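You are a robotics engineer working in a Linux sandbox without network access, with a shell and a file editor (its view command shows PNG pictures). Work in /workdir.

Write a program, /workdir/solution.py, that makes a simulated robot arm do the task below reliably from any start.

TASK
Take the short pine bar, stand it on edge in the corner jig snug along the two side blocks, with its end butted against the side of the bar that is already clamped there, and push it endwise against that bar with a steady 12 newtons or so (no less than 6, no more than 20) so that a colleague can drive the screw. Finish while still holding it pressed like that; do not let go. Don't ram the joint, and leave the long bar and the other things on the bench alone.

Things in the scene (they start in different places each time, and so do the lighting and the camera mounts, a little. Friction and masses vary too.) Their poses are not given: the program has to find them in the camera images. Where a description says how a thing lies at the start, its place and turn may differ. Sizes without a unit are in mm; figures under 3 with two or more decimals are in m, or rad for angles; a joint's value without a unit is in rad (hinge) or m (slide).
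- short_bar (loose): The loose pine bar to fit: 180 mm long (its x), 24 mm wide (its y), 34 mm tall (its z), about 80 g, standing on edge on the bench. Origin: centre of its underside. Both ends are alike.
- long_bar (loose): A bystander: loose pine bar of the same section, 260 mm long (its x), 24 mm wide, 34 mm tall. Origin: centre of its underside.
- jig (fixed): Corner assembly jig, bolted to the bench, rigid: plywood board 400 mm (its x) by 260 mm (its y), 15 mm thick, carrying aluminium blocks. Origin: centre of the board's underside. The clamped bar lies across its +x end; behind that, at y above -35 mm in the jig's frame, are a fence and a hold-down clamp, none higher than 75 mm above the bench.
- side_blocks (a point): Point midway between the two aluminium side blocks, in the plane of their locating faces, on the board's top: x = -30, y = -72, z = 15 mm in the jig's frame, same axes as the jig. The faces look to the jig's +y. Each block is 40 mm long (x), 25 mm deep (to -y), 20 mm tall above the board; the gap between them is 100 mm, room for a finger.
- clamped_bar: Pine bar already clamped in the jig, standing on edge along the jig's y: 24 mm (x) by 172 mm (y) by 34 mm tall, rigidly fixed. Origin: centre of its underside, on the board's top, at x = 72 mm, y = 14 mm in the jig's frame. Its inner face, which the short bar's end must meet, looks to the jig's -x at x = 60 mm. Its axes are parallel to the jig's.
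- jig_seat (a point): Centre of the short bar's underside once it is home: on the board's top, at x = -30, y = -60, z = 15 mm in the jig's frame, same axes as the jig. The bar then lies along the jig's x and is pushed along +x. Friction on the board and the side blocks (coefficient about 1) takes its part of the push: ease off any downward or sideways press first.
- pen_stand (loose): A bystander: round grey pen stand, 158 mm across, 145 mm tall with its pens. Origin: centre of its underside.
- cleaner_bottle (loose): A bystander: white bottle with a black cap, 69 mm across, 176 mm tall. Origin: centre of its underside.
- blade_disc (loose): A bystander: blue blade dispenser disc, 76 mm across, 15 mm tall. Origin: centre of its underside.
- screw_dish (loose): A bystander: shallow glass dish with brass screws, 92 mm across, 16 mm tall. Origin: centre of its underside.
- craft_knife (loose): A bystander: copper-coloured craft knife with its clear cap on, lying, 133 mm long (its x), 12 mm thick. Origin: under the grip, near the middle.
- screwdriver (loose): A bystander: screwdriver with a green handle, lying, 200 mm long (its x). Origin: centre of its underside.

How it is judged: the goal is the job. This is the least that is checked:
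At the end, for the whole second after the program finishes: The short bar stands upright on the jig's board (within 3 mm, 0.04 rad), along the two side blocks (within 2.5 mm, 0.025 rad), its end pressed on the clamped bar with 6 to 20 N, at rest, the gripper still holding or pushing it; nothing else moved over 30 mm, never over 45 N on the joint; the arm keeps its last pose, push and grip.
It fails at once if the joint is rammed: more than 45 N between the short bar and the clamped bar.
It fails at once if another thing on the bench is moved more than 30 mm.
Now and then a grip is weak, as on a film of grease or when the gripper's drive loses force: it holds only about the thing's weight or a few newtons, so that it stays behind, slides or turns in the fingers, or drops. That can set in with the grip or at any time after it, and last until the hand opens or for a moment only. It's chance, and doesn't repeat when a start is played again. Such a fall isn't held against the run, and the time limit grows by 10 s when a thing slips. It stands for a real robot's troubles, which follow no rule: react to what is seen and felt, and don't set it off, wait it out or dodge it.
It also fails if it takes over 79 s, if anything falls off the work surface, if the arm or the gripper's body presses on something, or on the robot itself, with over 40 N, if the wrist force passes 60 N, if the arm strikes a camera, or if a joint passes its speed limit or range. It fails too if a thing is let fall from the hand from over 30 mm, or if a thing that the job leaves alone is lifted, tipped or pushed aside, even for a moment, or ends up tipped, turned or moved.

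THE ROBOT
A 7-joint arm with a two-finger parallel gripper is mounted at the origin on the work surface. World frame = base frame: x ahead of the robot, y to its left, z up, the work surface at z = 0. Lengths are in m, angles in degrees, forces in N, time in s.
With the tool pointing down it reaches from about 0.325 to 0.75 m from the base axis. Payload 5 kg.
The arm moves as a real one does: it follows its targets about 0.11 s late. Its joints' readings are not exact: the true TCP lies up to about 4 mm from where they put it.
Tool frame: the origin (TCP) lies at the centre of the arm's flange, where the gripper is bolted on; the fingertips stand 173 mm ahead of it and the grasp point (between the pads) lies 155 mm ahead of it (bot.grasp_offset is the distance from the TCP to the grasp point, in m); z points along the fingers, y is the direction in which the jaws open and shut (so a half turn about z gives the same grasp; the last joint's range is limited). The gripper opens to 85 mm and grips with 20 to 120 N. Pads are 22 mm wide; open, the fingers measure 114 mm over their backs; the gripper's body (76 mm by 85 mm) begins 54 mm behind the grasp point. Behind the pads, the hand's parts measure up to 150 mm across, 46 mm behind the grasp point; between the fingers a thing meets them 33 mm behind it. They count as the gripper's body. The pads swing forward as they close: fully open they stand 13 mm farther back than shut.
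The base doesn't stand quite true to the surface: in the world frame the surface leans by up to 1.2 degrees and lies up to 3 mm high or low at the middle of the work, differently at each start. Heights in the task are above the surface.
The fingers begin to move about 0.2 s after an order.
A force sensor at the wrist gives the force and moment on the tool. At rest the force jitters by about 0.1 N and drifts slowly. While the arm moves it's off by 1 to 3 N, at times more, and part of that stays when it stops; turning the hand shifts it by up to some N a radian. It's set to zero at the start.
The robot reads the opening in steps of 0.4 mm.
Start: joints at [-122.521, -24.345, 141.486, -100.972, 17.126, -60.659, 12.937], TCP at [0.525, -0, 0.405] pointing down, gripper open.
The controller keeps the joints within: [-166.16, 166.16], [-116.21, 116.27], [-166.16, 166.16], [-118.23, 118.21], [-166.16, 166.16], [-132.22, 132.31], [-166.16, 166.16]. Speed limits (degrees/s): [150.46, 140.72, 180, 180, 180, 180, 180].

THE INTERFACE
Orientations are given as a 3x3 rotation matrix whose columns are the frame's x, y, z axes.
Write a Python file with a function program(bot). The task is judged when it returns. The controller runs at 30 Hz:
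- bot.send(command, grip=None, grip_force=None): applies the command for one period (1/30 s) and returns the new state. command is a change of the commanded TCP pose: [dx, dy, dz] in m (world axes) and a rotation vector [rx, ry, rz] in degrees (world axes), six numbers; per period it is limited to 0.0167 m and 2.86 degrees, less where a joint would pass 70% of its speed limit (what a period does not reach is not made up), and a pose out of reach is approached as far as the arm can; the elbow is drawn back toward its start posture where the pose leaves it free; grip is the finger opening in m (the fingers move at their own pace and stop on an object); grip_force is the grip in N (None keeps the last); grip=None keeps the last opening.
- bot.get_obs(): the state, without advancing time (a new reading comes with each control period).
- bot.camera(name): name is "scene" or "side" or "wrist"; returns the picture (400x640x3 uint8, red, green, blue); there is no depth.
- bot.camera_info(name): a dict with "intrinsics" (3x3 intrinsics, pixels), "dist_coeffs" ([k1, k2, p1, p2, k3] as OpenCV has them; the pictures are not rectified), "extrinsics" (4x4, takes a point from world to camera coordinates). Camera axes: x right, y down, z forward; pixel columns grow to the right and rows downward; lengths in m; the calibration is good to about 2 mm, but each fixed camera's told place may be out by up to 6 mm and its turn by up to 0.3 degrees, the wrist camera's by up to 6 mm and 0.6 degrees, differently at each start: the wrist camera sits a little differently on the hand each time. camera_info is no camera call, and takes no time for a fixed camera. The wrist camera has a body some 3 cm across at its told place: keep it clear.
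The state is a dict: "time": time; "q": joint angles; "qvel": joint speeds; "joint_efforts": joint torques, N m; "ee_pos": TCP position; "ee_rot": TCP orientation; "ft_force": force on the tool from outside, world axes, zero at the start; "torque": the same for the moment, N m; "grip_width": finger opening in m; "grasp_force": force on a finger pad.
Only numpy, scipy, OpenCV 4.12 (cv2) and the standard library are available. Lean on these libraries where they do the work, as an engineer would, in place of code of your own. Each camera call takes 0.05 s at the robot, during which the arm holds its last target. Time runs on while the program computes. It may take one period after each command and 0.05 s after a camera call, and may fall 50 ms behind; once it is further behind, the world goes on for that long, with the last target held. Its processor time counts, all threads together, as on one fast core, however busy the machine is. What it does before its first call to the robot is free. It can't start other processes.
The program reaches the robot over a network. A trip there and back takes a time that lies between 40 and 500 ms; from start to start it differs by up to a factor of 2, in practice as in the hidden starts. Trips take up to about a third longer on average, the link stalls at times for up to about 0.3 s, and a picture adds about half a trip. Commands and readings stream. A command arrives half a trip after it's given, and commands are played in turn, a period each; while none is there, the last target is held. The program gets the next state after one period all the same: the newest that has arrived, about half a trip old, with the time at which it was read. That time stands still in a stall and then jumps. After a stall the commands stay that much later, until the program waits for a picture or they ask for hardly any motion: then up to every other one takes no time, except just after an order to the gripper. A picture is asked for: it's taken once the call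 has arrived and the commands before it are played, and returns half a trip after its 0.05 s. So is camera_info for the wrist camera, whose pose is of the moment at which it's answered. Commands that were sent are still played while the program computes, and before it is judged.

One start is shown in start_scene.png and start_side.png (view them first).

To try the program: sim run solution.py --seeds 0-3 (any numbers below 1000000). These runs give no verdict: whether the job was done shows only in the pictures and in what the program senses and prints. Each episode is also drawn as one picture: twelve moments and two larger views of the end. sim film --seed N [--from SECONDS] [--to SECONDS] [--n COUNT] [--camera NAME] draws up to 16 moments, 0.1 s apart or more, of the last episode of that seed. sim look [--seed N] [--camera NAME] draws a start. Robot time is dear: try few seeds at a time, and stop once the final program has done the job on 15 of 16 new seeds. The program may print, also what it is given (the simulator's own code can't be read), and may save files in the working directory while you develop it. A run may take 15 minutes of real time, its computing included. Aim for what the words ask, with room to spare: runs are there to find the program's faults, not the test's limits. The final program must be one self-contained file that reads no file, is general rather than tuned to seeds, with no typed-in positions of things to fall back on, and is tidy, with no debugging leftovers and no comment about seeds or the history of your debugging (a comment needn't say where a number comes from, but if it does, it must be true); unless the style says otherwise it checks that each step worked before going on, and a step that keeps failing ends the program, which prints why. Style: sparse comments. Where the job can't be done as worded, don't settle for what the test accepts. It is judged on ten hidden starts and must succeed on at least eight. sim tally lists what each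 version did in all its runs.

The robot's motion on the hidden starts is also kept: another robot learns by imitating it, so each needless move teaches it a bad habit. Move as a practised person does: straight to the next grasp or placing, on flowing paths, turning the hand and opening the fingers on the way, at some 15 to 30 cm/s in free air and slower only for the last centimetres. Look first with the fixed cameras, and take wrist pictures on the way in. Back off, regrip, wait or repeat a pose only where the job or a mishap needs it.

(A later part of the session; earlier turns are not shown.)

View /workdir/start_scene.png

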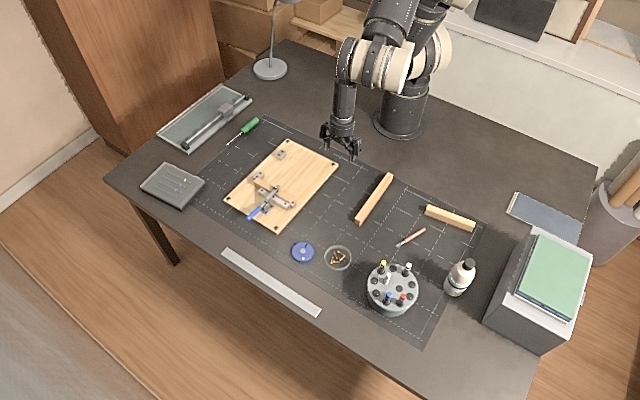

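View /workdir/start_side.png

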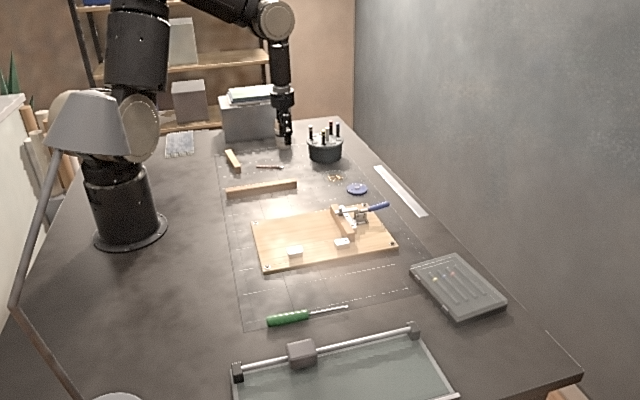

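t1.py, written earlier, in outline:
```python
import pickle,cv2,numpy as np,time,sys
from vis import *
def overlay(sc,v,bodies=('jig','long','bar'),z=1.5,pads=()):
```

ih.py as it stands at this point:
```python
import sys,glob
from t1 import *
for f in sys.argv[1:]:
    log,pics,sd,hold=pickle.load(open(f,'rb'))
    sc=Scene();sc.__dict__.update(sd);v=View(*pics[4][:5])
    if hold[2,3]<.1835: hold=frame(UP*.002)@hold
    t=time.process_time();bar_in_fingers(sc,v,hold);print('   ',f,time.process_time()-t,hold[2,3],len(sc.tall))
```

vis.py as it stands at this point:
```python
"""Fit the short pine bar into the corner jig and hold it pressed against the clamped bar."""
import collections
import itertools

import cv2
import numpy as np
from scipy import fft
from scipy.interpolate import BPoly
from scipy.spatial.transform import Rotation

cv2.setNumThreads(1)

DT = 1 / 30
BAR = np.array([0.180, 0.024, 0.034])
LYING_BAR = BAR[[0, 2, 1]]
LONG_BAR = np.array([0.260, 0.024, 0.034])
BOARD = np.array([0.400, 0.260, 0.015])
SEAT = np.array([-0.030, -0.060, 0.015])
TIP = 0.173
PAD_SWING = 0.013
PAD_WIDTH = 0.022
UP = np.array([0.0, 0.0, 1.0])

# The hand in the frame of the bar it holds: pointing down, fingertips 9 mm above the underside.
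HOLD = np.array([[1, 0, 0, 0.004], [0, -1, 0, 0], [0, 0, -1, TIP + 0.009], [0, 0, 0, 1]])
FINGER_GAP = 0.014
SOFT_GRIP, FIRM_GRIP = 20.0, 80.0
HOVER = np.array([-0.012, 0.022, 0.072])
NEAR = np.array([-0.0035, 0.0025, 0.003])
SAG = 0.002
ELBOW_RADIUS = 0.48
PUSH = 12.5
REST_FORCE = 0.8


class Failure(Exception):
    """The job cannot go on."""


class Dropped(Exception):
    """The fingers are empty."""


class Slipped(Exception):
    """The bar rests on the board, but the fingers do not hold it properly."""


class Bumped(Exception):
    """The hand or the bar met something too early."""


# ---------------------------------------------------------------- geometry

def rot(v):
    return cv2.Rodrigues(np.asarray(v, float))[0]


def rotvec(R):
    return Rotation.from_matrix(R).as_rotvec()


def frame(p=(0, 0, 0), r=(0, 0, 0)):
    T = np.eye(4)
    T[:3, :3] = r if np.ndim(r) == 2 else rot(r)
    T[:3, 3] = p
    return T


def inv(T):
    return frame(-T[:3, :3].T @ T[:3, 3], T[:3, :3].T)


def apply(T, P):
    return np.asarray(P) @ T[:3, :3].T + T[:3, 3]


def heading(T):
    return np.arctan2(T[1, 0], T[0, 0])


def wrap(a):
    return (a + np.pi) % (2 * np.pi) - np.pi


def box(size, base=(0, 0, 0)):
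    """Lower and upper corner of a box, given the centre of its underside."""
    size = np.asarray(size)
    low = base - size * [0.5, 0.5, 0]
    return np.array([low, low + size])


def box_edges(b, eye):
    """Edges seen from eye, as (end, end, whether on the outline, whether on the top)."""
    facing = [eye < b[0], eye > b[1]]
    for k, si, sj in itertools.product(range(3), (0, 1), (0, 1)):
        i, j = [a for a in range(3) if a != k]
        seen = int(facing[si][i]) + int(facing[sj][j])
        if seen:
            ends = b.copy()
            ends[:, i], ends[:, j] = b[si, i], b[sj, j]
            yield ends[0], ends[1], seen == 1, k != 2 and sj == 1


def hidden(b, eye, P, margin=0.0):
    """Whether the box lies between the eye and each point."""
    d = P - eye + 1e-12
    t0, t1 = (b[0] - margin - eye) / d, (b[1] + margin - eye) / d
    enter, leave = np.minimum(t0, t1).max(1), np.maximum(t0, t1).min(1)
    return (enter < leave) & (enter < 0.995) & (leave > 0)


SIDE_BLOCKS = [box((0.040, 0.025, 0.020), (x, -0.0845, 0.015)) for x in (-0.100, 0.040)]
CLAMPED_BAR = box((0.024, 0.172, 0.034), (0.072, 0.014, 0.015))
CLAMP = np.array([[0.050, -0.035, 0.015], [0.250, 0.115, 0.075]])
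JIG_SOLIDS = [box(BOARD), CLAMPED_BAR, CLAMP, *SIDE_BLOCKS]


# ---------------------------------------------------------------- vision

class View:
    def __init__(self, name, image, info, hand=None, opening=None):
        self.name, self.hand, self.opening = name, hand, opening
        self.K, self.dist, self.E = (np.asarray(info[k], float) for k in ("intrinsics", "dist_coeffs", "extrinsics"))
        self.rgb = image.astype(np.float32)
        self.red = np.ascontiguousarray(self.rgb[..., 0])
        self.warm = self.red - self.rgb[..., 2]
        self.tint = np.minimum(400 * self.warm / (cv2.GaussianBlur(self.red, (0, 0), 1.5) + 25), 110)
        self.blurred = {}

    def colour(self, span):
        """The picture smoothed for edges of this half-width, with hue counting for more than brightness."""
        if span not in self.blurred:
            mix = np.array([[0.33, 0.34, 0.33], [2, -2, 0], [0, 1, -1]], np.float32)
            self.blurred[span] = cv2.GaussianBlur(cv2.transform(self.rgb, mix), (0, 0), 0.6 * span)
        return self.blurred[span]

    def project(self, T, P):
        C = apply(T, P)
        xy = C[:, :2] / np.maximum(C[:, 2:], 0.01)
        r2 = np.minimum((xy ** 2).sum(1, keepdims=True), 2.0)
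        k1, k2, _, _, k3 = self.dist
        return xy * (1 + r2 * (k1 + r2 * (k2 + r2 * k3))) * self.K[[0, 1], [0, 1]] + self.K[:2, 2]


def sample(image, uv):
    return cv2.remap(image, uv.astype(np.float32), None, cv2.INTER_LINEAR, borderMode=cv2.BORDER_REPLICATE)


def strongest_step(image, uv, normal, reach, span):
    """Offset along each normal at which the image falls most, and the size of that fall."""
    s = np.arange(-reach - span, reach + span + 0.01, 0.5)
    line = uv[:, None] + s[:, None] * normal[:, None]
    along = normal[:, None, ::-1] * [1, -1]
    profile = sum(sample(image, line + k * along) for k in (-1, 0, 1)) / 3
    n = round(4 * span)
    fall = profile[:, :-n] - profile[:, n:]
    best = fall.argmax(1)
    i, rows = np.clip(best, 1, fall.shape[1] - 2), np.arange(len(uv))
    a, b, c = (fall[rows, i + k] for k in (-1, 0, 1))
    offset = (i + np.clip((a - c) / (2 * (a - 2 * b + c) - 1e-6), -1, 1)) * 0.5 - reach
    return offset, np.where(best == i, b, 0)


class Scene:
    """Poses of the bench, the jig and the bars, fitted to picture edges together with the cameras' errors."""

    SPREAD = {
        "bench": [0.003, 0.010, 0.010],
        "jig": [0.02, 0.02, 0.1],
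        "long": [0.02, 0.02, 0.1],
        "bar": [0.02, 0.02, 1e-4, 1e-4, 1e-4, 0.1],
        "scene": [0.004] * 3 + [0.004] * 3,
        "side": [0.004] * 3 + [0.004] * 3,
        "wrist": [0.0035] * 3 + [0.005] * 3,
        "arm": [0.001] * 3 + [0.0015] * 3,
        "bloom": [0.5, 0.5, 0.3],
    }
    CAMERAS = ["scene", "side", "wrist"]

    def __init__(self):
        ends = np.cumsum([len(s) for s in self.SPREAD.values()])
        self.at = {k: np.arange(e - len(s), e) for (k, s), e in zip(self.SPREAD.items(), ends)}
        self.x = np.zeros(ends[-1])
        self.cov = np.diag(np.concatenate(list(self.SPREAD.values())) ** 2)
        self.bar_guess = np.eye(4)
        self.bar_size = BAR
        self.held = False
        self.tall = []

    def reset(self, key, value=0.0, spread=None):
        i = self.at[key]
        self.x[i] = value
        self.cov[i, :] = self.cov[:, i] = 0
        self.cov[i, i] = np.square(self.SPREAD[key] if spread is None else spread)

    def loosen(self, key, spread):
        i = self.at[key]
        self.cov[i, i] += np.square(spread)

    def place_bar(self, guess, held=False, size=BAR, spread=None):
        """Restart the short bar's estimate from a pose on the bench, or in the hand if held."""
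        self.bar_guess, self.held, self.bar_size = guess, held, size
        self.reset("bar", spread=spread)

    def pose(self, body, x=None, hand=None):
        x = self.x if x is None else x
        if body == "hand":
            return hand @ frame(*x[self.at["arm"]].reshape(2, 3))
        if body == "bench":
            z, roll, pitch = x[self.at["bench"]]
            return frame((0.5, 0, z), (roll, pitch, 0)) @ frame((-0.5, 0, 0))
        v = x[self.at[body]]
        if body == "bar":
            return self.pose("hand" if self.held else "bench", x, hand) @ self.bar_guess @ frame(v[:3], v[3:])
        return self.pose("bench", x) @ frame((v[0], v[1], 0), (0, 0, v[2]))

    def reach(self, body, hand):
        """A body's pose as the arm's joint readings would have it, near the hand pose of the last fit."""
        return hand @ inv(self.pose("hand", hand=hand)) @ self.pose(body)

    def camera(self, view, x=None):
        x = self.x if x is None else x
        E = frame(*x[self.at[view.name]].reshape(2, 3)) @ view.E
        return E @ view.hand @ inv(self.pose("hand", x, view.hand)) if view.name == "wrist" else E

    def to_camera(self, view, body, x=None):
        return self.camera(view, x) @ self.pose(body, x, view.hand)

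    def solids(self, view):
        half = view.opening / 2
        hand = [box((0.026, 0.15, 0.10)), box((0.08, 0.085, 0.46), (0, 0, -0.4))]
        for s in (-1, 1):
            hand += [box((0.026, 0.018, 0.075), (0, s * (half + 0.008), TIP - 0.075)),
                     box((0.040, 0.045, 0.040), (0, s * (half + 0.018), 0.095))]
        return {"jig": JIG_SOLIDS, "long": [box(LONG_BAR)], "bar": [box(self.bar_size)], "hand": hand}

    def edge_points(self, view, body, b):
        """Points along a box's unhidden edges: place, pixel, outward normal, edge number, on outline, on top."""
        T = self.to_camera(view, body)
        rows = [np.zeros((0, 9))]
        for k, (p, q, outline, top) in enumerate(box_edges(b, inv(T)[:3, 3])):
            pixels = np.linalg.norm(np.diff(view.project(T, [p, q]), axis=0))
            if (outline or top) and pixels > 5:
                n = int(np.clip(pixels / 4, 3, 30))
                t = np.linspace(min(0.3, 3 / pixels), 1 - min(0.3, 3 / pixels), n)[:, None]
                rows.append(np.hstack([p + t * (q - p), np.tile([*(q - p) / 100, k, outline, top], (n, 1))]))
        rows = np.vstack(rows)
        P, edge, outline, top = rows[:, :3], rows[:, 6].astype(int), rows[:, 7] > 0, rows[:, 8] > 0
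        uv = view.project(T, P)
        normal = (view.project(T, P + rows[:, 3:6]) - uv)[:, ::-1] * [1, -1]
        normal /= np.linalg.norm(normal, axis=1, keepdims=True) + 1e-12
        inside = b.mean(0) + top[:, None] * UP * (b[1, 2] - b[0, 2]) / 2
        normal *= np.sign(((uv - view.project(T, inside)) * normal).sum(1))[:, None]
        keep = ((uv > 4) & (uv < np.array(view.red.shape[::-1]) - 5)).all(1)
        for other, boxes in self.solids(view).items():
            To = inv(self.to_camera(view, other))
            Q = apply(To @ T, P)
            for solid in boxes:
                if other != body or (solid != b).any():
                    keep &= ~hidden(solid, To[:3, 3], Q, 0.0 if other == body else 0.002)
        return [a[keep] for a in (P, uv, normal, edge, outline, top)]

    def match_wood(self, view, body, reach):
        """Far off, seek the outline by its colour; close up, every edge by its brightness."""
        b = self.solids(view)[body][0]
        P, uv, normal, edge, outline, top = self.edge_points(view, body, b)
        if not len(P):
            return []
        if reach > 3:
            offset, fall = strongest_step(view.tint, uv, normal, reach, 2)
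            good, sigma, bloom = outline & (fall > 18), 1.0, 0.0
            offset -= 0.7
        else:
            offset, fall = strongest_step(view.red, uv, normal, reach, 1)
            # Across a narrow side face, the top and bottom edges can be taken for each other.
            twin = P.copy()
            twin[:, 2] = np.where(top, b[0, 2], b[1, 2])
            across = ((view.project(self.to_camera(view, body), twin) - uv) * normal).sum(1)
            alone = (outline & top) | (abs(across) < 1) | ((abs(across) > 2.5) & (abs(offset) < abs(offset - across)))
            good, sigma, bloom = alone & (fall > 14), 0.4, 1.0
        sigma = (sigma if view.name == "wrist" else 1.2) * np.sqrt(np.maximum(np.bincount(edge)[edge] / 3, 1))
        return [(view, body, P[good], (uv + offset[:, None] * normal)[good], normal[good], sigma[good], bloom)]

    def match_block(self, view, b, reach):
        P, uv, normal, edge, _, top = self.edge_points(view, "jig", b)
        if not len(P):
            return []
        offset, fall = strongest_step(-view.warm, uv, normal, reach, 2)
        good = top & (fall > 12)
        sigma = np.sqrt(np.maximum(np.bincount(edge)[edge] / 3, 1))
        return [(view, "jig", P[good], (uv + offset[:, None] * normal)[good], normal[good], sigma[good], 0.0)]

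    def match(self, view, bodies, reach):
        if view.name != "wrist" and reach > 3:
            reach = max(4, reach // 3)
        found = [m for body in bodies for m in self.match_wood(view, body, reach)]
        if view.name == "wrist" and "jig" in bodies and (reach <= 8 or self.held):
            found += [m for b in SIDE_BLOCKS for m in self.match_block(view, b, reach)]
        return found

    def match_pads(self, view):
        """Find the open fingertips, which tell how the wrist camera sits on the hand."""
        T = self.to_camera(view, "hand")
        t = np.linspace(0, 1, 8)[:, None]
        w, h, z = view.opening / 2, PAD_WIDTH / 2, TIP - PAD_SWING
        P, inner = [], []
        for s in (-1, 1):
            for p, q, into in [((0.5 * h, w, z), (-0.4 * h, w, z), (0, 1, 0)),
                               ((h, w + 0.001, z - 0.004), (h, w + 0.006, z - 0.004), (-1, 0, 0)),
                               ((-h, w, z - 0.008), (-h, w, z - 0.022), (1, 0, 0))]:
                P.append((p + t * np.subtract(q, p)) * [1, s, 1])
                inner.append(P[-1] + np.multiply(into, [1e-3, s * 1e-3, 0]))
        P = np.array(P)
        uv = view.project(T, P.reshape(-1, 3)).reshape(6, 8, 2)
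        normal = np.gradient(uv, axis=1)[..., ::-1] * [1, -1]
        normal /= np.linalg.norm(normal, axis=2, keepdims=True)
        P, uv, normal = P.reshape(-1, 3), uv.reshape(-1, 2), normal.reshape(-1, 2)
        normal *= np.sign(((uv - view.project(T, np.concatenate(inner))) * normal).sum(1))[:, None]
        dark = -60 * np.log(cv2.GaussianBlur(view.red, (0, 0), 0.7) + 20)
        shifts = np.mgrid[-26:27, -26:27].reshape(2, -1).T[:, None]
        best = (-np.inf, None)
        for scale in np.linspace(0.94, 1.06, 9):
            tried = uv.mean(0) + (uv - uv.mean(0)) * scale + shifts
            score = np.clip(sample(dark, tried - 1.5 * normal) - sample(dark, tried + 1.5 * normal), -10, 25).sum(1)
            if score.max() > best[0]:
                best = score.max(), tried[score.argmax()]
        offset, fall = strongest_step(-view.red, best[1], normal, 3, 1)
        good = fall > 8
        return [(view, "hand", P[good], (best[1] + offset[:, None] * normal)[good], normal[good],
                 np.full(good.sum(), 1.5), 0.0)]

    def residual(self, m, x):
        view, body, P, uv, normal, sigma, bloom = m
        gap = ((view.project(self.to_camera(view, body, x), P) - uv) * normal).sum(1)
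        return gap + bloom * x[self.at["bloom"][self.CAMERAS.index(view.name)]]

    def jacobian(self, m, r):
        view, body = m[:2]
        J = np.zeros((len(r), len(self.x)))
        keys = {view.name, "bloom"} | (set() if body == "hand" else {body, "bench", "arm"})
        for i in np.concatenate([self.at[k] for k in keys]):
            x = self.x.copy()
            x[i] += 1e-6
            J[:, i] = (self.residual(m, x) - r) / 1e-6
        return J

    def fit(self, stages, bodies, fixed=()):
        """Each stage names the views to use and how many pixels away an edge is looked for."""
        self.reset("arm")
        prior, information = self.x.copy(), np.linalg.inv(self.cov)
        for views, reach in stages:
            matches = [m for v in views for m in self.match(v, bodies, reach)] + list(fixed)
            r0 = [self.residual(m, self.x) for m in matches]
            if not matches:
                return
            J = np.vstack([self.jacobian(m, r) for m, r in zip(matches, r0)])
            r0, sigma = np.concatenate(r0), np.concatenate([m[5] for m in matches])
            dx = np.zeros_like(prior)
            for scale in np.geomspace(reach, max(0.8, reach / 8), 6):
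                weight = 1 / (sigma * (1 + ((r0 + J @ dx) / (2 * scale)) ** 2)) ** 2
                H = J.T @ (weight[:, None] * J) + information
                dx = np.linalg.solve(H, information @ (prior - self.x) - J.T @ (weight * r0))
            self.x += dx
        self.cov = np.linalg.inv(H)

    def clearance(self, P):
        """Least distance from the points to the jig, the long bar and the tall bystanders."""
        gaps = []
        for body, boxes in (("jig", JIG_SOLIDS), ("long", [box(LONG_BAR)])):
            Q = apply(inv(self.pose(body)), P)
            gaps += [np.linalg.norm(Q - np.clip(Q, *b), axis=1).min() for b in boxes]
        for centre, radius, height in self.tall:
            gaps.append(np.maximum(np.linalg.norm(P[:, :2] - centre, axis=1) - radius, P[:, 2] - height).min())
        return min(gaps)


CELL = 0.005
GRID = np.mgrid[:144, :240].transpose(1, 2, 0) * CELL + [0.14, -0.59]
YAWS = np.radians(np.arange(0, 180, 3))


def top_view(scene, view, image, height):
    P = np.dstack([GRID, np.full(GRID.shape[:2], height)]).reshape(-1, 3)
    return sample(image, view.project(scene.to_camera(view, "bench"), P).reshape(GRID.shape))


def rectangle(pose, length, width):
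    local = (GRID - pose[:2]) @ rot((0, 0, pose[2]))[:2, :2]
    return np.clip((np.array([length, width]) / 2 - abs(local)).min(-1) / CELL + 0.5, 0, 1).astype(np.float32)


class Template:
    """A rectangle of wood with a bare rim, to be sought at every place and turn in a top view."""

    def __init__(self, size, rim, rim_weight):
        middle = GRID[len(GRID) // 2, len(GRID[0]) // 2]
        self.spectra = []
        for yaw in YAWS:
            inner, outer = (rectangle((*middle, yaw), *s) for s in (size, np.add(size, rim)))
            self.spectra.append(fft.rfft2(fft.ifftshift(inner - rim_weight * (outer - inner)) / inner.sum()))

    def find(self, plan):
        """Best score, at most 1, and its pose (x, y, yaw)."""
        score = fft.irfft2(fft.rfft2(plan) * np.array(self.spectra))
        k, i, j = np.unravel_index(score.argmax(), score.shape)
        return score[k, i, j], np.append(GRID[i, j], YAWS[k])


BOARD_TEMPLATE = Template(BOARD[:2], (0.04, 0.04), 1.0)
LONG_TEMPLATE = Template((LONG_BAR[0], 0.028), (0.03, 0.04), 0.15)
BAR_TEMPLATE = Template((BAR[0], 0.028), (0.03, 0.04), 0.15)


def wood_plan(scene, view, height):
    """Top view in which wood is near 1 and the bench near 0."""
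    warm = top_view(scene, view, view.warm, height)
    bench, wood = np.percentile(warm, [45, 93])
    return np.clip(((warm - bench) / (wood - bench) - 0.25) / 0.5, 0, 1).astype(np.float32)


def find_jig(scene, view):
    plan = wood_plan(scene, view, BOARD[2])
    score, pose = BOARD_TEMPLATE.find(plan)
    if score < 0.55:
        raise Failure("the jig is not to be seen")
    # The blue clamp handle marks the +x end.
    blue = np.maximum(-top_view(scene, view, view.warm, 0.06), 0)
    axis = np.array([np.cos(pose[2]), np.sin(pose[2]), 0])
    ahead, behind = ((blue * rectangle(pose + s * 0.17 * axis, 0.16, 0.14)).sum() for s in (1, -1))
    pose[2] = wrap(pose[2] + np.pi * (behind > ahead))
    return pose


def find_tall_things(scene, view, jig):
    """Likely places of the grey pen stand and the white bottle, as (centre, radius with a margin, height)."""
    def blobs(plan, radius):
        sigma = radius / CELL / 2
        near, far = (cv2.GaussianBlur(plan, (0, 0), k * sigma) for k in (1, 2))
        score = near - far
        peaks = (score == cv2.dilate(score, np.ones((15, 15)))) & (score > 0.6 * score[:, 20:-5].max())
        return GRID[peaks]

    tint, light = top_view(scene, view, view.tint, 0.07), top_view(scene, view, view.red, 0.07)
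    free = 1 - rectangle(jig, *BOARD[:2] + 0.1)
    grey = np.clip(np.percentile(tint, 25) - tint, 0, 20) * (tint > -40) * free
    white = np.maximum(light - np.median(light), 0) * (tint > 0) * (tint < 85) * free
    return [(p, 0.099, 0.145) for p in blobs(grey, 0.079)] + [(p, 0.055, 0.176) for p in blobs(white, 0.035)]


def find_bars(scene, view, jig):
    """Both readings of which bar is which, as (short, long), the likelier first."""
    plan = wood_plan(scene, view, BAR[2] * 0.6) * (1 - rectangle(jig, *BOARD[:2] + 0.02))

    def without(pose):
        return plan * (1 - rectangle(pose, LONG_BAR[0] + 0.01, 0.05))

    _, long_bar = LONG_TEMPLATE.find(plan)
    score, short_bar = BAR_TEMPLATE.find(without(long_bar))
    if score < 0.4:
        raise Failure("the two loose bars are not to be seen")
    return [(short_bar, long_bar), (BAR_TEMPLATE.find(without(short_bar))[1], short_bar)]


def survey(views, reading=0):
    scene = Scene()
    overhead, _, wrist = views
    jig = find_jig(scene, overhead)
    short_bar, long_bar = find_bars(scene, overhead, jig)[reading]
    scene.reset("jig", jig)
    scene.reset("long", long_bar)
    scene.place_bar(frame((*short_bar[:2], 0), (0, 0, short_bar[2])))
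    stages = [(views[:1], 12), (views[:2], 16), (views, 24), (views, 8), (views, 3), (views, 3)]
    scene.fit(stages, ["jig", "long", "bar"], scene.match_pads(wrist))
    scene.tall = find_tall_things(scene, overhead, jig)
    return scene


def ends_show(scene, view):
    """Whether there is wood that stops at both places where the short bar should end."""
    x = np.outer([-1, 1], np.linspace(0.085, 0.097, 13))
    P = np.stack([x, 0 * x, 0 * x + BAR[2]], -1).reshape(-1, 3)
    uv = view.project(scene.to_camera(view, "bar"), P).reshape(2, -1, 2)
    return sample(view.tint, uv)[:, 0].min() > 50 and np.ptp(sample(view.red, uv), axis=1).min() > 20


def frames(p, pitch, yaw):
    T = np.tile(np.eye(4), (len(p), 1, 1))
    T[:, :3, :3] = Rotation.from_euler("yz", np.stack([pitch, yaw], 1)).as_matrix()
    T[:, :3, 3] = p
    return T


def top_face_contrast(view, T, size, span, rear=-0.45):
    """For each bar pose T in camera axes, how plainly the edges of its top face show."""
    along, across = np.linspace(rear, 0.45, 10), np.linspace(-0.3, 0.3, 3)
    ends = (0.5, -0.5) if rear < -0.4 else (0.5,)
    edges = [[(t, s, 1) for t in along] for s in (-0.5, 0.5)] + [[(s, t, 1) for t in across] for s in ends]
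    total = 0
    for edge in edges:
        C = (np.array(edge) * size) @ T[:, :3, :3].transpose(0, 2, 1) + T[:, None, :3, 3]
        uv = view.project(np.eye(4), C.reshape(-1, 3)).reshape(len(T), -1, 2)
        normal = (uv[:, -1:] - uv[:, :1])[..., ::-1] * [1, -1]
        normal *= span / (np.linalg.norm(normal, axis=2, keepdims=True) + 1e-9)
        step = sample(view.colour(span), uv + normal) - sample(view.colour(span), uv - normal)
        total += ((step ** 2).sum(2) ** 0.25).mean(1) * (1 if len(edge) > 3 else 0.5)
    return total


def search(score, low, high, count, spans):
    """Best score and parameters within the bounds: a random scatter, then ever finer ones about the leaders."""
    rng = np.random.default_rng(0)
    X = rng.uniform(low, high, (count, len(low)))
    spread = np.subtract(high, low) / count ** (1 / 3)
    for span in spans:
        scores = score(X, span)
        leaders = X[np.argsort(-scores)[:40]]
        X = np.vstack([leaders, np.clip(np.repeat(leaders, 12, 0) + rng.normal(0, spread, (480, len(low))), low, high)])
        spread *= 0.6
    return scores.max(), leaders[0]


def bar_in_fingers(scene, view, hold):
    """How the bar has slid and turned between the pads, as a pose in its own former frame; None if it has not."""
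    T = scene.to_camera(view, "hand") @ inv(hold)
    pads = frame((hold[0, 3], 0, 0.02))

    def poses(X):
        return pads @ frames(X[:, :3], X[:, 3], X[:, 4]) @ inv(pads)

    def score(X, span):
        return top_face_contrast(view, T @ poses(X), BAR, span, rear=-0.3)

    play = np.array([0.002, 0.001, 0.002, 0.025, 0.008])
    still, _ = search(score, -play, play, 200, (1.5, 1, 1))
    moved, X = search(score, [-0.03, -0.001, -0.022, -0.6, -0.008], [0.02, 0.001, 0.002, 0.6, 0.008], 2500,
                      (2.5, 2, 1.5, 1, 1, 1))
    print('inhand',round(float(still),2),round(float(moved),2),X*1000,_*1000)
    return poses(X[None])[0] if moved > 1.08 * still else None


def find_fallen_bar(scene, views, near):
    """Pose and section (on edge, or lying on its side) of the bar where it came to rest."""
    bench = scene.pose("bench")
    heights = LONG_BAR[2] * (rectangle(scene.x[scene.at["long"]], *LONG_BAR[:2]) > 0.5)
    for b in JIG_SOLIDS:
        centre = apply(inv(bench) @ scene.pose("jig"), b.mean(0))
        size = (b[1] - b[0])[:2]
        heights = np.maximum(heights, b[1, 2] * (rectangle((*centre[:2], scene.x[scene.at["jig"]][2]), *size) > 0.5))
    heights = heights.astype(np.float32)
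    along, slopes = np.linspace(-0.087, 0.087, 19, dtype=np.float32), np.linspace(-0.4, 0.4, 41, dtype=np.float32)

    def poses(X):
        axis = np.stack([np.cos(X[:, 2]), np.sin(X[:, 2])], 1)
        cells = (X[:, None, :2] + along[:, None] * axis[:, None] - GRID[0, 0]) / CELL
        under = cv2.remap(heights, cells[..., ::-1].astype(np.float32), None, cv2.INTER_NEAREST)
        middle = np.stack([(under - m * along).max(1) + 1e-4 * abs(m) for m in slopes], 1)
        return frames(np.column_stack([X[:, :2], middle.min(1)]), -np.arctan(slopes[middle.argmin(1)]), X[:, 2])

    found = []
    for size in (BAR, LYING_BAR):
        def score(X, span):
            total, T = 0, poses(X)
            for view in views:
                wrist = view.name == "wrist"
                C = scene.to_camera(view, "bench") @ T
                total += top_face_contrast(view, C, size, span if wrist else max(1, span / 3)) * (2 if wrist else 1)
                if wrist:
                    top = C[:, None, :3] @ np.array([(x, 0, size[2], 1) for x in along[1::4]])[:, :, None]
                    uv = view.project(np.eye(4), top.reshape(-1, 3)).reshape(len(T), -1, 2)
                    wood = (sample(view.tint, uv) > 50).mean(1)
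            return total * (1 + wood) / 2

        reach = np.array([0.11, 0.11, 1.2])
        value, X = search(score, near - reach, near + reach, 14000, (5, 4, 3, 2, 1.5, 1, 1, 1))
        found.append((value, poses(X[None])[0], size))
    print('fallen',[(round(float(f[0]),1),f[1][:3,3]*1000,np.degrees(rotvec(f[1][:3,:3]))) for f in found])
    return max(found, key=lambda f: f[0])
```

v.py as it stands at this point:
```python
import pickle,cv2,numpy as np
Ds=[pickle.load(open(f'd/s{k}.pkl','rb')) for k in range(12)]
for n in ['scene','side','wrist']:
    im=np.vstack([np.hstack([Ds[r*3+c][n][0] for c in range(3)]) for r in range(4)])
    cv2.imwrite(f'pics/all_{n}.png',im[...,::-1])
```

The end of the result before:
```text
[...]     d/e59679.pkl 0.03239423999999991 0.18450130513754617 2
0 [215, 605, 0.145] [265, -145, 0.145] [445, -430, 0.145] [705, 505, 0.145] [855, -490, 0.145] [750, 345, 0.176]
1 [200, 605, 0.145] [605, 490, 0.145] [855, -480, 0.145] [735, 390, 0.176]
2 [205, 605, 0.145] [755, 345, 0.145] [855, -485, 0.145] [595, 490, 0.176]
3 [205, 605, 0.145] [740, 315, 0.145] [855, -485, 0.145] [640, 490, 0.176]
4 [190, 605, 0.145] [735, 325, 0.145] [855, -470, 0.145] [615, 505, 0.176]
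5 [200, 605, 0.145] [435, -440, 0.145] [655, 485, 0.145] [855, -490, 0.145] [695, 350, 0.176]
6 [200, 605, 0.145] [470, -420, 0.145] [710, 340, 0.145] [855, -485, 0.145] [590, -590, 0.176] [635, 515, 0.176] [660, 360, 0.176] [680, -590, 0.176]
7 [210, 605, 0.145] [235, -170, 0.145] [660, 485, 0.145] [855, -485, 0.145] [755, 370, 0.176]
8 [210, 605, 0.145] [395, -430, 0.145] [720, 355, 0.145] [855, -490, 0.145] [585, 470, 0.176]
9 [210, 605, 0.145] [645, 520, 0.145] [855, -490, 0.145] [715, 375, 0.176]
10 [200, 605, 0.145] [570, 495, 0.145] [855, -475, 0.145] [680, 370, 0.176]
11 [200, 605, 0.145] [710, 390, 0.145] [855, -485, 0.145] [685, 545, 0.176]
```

```bash
cd /workdir; cat > ih2.py <<'E'
import sys,glob
from t1 import *
out=[]
for f in sys.argv[1:]:
    log,pics,sd,hold=pickle.load(open(f,'rb'))
    sc=Scene();sc.__dict__.update(sd);v=View(*pics[4][:5])
    if hold[2,3]<.1835: hold=frame(UP*.002)@hold
    T=sc.to_camera(v,'hand')@inv(hold)
    X,Y=np.meshgrid(np.arange(.1,-.07,-.00025),np.arange(.018,-.018,-.000125),indexing='ij')
    uv=v.project(T,np.stack([X,Y,0*X+.034],-1).reshape(-1,3)).reshape(*X.shape,2)
    im=cv2.remap(v.rgb,uv.astype('f'),None,cv2.INTER_CUBIC).clip(0,255).astype('u1')
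    im[::8,[48,240]]=(255,0,0);im[40,::8]=(255,0,0);out.append(im[...,::-1])
cv2.imwrite('pics/a.png',np.hstack(out))
E
python3 ih2.py d/e?????.pkl
```

View /workdir/pics/a.png

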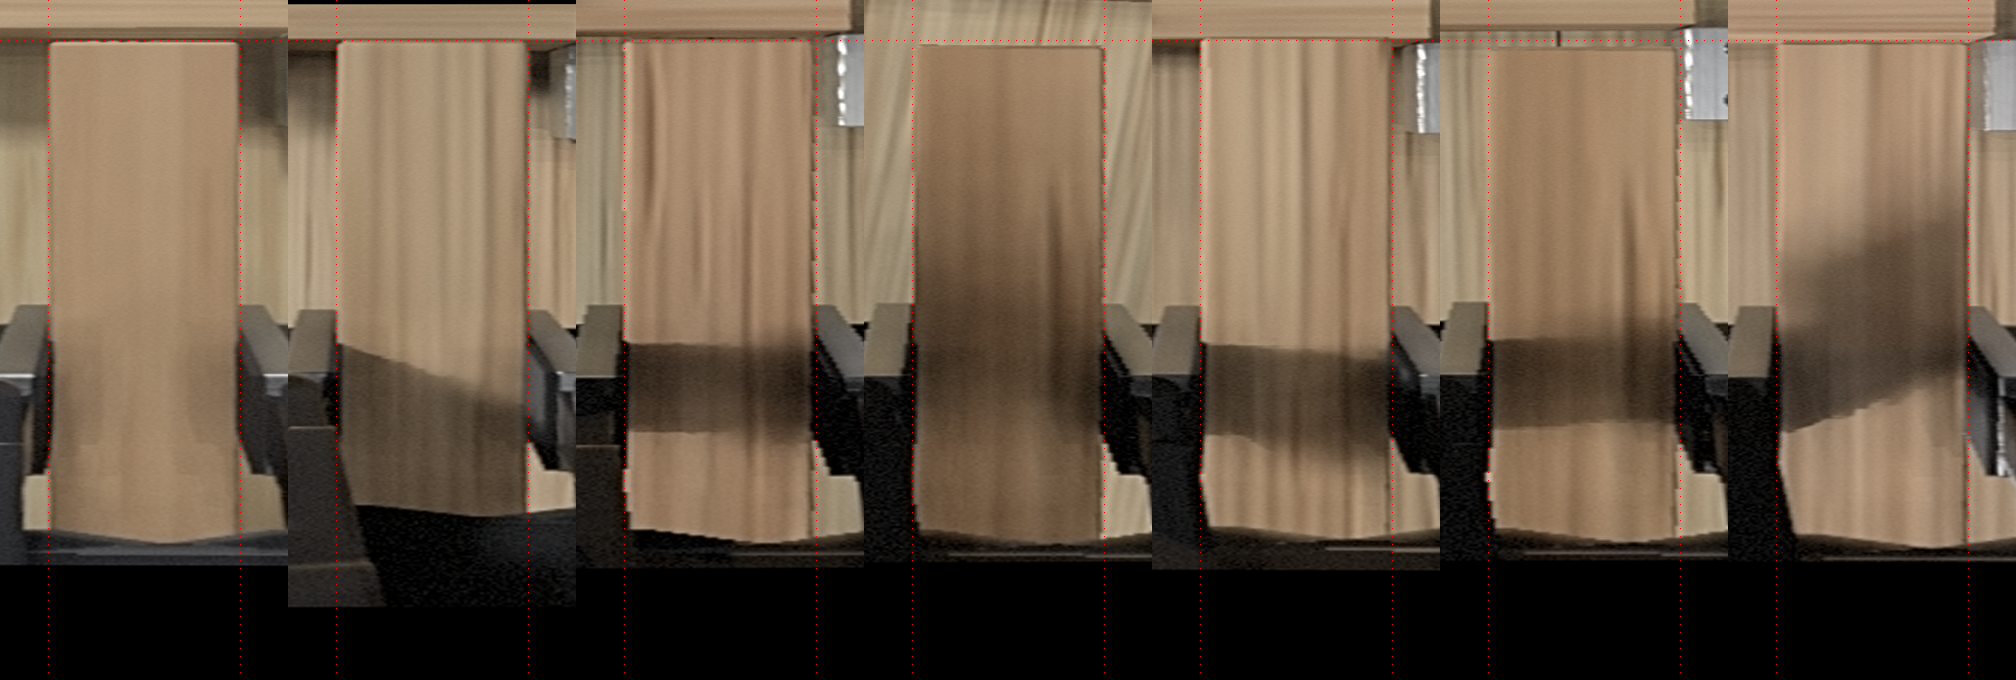

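```bash
cd /workdir; python3 - <<'E'
s=open('vis.py').read()
s=s.replace("T @ poses(X), BAR, span, rear=-0.3)","T @ poses(X), BAR - (0, 0.0009, 0), span, rear=-0.25)")
s=s.replace("np.linspace(rear, 0.45, 10)","np.linspace(rear, 0.47, 10 if rear < -0.4 else 24)")
s=s.replace("    grey = np.clip(np.percentile(tint, 25) - tint, 0, 20) * (tint > -40) * free\n","""    to_hand = inv(scene.pose("hand", hand=view.hand))
    P = apply(to_hand, np.dstack([GRID, np.full(GRID.shape[:2], 0.07)]).reshape(-1, 3))
    eye = (to_hand @ inv(scene.camera(view)))[:3, 3]
    free *= ~hidden(box((0.16, 0.16, 0.6), (0, 0, TIP - 0.6)), eye, P).reshape(free.shape)
    free *= top_view(scene, view, view.rgb[..., 1], 0.07) < light + 12
    grey = np.clip(np.percentile(tint, 25) - tint, 0, 20) * (tint > -40) * free
""")
open('vis.py','w').write(s)
E
python3 ih.py d/e?????.pkl | grep inhand;  python3 - <<'E'
from t1 import *
for k in range(12):
    D=pickle.load(open(f'd/s{k}.pkl','rb'));o=D['obs']
    V=[View(n,*D[n],frame(o['ee_pos'],o['ee_rot']),o['grip_width']) for n in Scene.CAMERAS]
    sc=survey(V);print(k,*[(t[0]*1000).round().astype(int).tolist()+[t[2]] for t in sc.tall])
E
cat vis.py arm.py dev.py > e1.py; sim run e1.py --seeds 2,5,12,13 | grep -v drawn
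```

```text
inhand 14.03 14.68 [  0.2   0.1  -0.7 -55.5  -0.4] [ -0.    0.2  -0.4 -20.4  -4.4]
inhand 12.37 12.83 [  0.7  -0.3   0.5 -50.5   6.8] [  0.5  -0.1   1.6 -25.    3.7]
inhand 13.65 13.75 [   1.6    0.1   -1.8 -103.4    3.4] [  0.6   0.3  -1.6 -25.    2.6]
inhand 14.01 14.07 [ -0.6   0.    1.4 -66.3   4. ] [ -1.1   0.1   2.  -25.    1.9]
inhand 13.57 13.24 [  1.3   0.3   1.5 -80.4  -1. ] [0.1 0.2 0.4 2.  3.2]
inhand 12.73 13.3 [  4.9   0.1  -0.3 -85.2  -1.9] [ 2.   0.1  1.5  0.  -4.1]
inhand 13.16 13.45 [  0.1  -0.1   1.5 -52.2   4.7] [ -0.   -0.1   1.8 -18.1   5.4]
0 [215, 605, 0.145] [705, 505, 0.145] [855, -490, 0.145] [750, 345, 0.176]
1 [200, 605, 0.145] [605, 490, 0.145] [855, -480, 0.145] [735, 390, 0.176]
2 [205, 605, 0.145] [755, 345, 0.145] [855, -485, 0.145] [595, 490, 0.176]
3 [205, 605, 0.145] [740, 315, 0.145] [855, -485, 0.145] [640, 490, 0.176]
4 [190, 605, 0.145] [390, -590, 0.145] [735, 325, 0.145] [855, -470, 0.145] [615, 505, 0.176]
5 [200, 605, 0.145] [655, 485, 0.145] [855, -490, 0.145] [695, 350, 0.176]
6 [200, 605, 0.145] [710, 340, 0.145] [855, -485, 0.145] [590, -590, 0.176] [635, 515, 0.176] [660, 360, 0.176] [680, -590, 0.176]
7 [210, 605, 0.145] [660, 485, 0.145] [855, -485, 0.145] [755, 370, 0.176]
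8 [210, 605, 0.145] [720, 355, 0.145] [855, -490, 0.145] [585, 470, 0.176]
9 [210, 605, 0.145] [390, -590, 0.145] [645, 520, 0.145] [855, -490, 0.145] [715, 375, 0.176]
10 [200, 605, 0.145] [570, 495, 0.145] [855, -475, 0.145] [680, 370, 0.176]
11 [200, 605, 0.145] [710, 390, 0.145] [855, -485, 0.145] [685, 545, 0.176]
seed 2: ran (31.73 s, 0.8 s of it while the program computed)
  peaks (forces smoothed over 0.04 s; joint_speed as a share of its limit): {'wrist_N': 18.52, 'joint_speed': 0.73}
  printed:
    log 63249
    lift 0.0 True
    inhand 12.4 12.64 [ 15.89   0.19   1.51 -29.57   6.57] [  0.08   0.07   1.41 -22.54   4.07]
    touch 19.0 [-3.5   2.5  -0.34 -3.5   2.5  -0.34] [-1.4   1.75  7.01] [-0.05  0.08 -0.01]
    touch 22.4 [-3.5   0.75 -0.22 -3.5  -0.03 -0.23] [ 1.19  8.01 -1.86] [0.09 0.11 0.1 ]
    press 29.0 [ 3.11  0.3   0.32  3.11 -0.48  0.32] [-12.37   0.74   2.24] [ 0.02 -0.19  0.09]
    The bar is seated and held against the clamped bar with 12.4 N.
    after [-12.55   0.41   1.42] [-12.66   0.23   0.91] [-12.05   0.57   1.52]
    qmax [149.  50. 163. 116.  55.  98.  26.] {'find_short_bar': 2, 'grasp': 2, 'close': 11, 'carry': 4, 'lower': 2, 'seat_bar': 1, 'touch': 19, 'press': 18, 'after': 13}
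seed 5: ran (24.76 s, 0.85 s of it while the program computed)
  peaks (forces smoothed over 0.04 s; joint_speed as a share of its limit): {'wrist_N': 21.31, 'joint_speed': 0.24}
  printed:
    log 14453
    lift 0.0 False
    inhand 12.0 12.23 [  0.59  -0.2    0.05 -64.57   5.06] [  0.16  -0.11   1.72 -22.97   3.71]
    touch 13.0 [-3.5   2.5   0.61 -3.5   2.5   0.53] [-0.62  0.1   1.57] [ 0.04 -0.14  0.03]
    touch 16.2 [-3.5   0.43  0.62 -3.5  -0.08  0.53] [ 0.6   3.9  -0.02] [ 0.02 -0.05  0.06]
    press 22.0 [ 1.89 -0.17  0.85  1.89 -0.67  0.77] [-12.98  -0.28   1.2 ] [ 0.03 -0.2  -0.  ]
    The bar is seated and held against the clamped bar with 13.0 N.
    after [-12.42  -0.22   0.51] [-12.44  -0.26   0.25] [-12.14   0.09   0.72]
    qmax [152.  50. 164. 116.  47.  61.  49.] {'find_short_bar': 3, 'grasp': 3, 'close': 25, 'carry': 14, 'lower': 2, 'seat_bar': 1, 'touch': 22, 'press': 17, 'after': 12}
seed 12: ran (27.39 s, 0.81 s of it while the program computed)
  peaks (forces smoothed over 0.04 s; joint_speed as a share of its limit): {'wrist_N': 16.57, 'joint_speed': 0.22}
  printed:
    log 34803
    lift 0.12 False
    inhand 13.48 13.38 [ -0.68   0.52   0.96 -26.63  -1.31] [ -0.68   0.57   1.1  -25.    -4.29]
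    touch 14.9 [-3.5   2.5   1.01 -3.5   2.5   0.94] [-1.2  -0.16  3.71] [ 0.   -0.04 -0.  ]
    touch 18.5 [-3.5  -0.18  1.01 -3.5  -1.05  0.94] [0.91 5.95 0.47] [ 0.04 -0.02  0.02]
    press 24.7 [ 2.27  0.41  1.4   2.27 -0.45  1.33] [-11.77   1.84   1.59] [-0.01 -0.13  0.18]
    The bar is seated and held against the clamped bar with 11.8 N.
    after [-12.38   2.23   0.85] [-12.87   2.02   0.82] [-12.32   2.35   1.16]
    qmax [158.  64. 159. 101.  28.  76.  19.] {'find_short_bar': 4, 'grasp': 1, 'close': 14, 'carry': 18, 'lower': 1, 'seat_bar': 1, 'touch': 15, 'press': 16, 'after': 13}
seed 13: ran (27.41 s, 0.82 s of it while the program computed)
  peaks (forces smoothed over 0.04 s; joint_speed as a share of its limit): {'wrist_N': 20.35, 'joint_speed': 0.21}
  printed:
    log 48688
    lift 0.0 False
    inhand 12.36 12.4 [  1.09  -0.08   1.86 -40.89   4.13] [  0.95  -0.1    2.   -23.91   1.88]
    touch 13.4 [-3.5   2.5   0.39 -3.5   2.5   0.28] [ 0.05 -0.06  0.16] [ 0.02  0.04 -0.  ]
    touch 17.2 [-3.5   0.48  0.39 -3.5  -0.09  0.28] [2.03 6.18 0.28] [-0.03  0.06  0.06]
    press 24.7 [ 2.34  0.04  0.5   2.34 -0.54  0.39] [-13.33  -0.11   0.58] [ 0.01 -0.13  0.  ]
    The bar is seated and held against the clamped bar with 13.3 N.
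    after [-13.19   0.3    0.24] [-13.39   0.3    0.22] [-13.     0.75   0.55]
    qmax [152.  48. 162. 114.  40.  61.  25.] {'find_short_bar': 3, 'grasp': 3, 'close': 20, 'carry': 9, 'lower': 1, 'seat_bar': 1, 'touch': 19, 'press': 16, 'after': 13}
4 run
```

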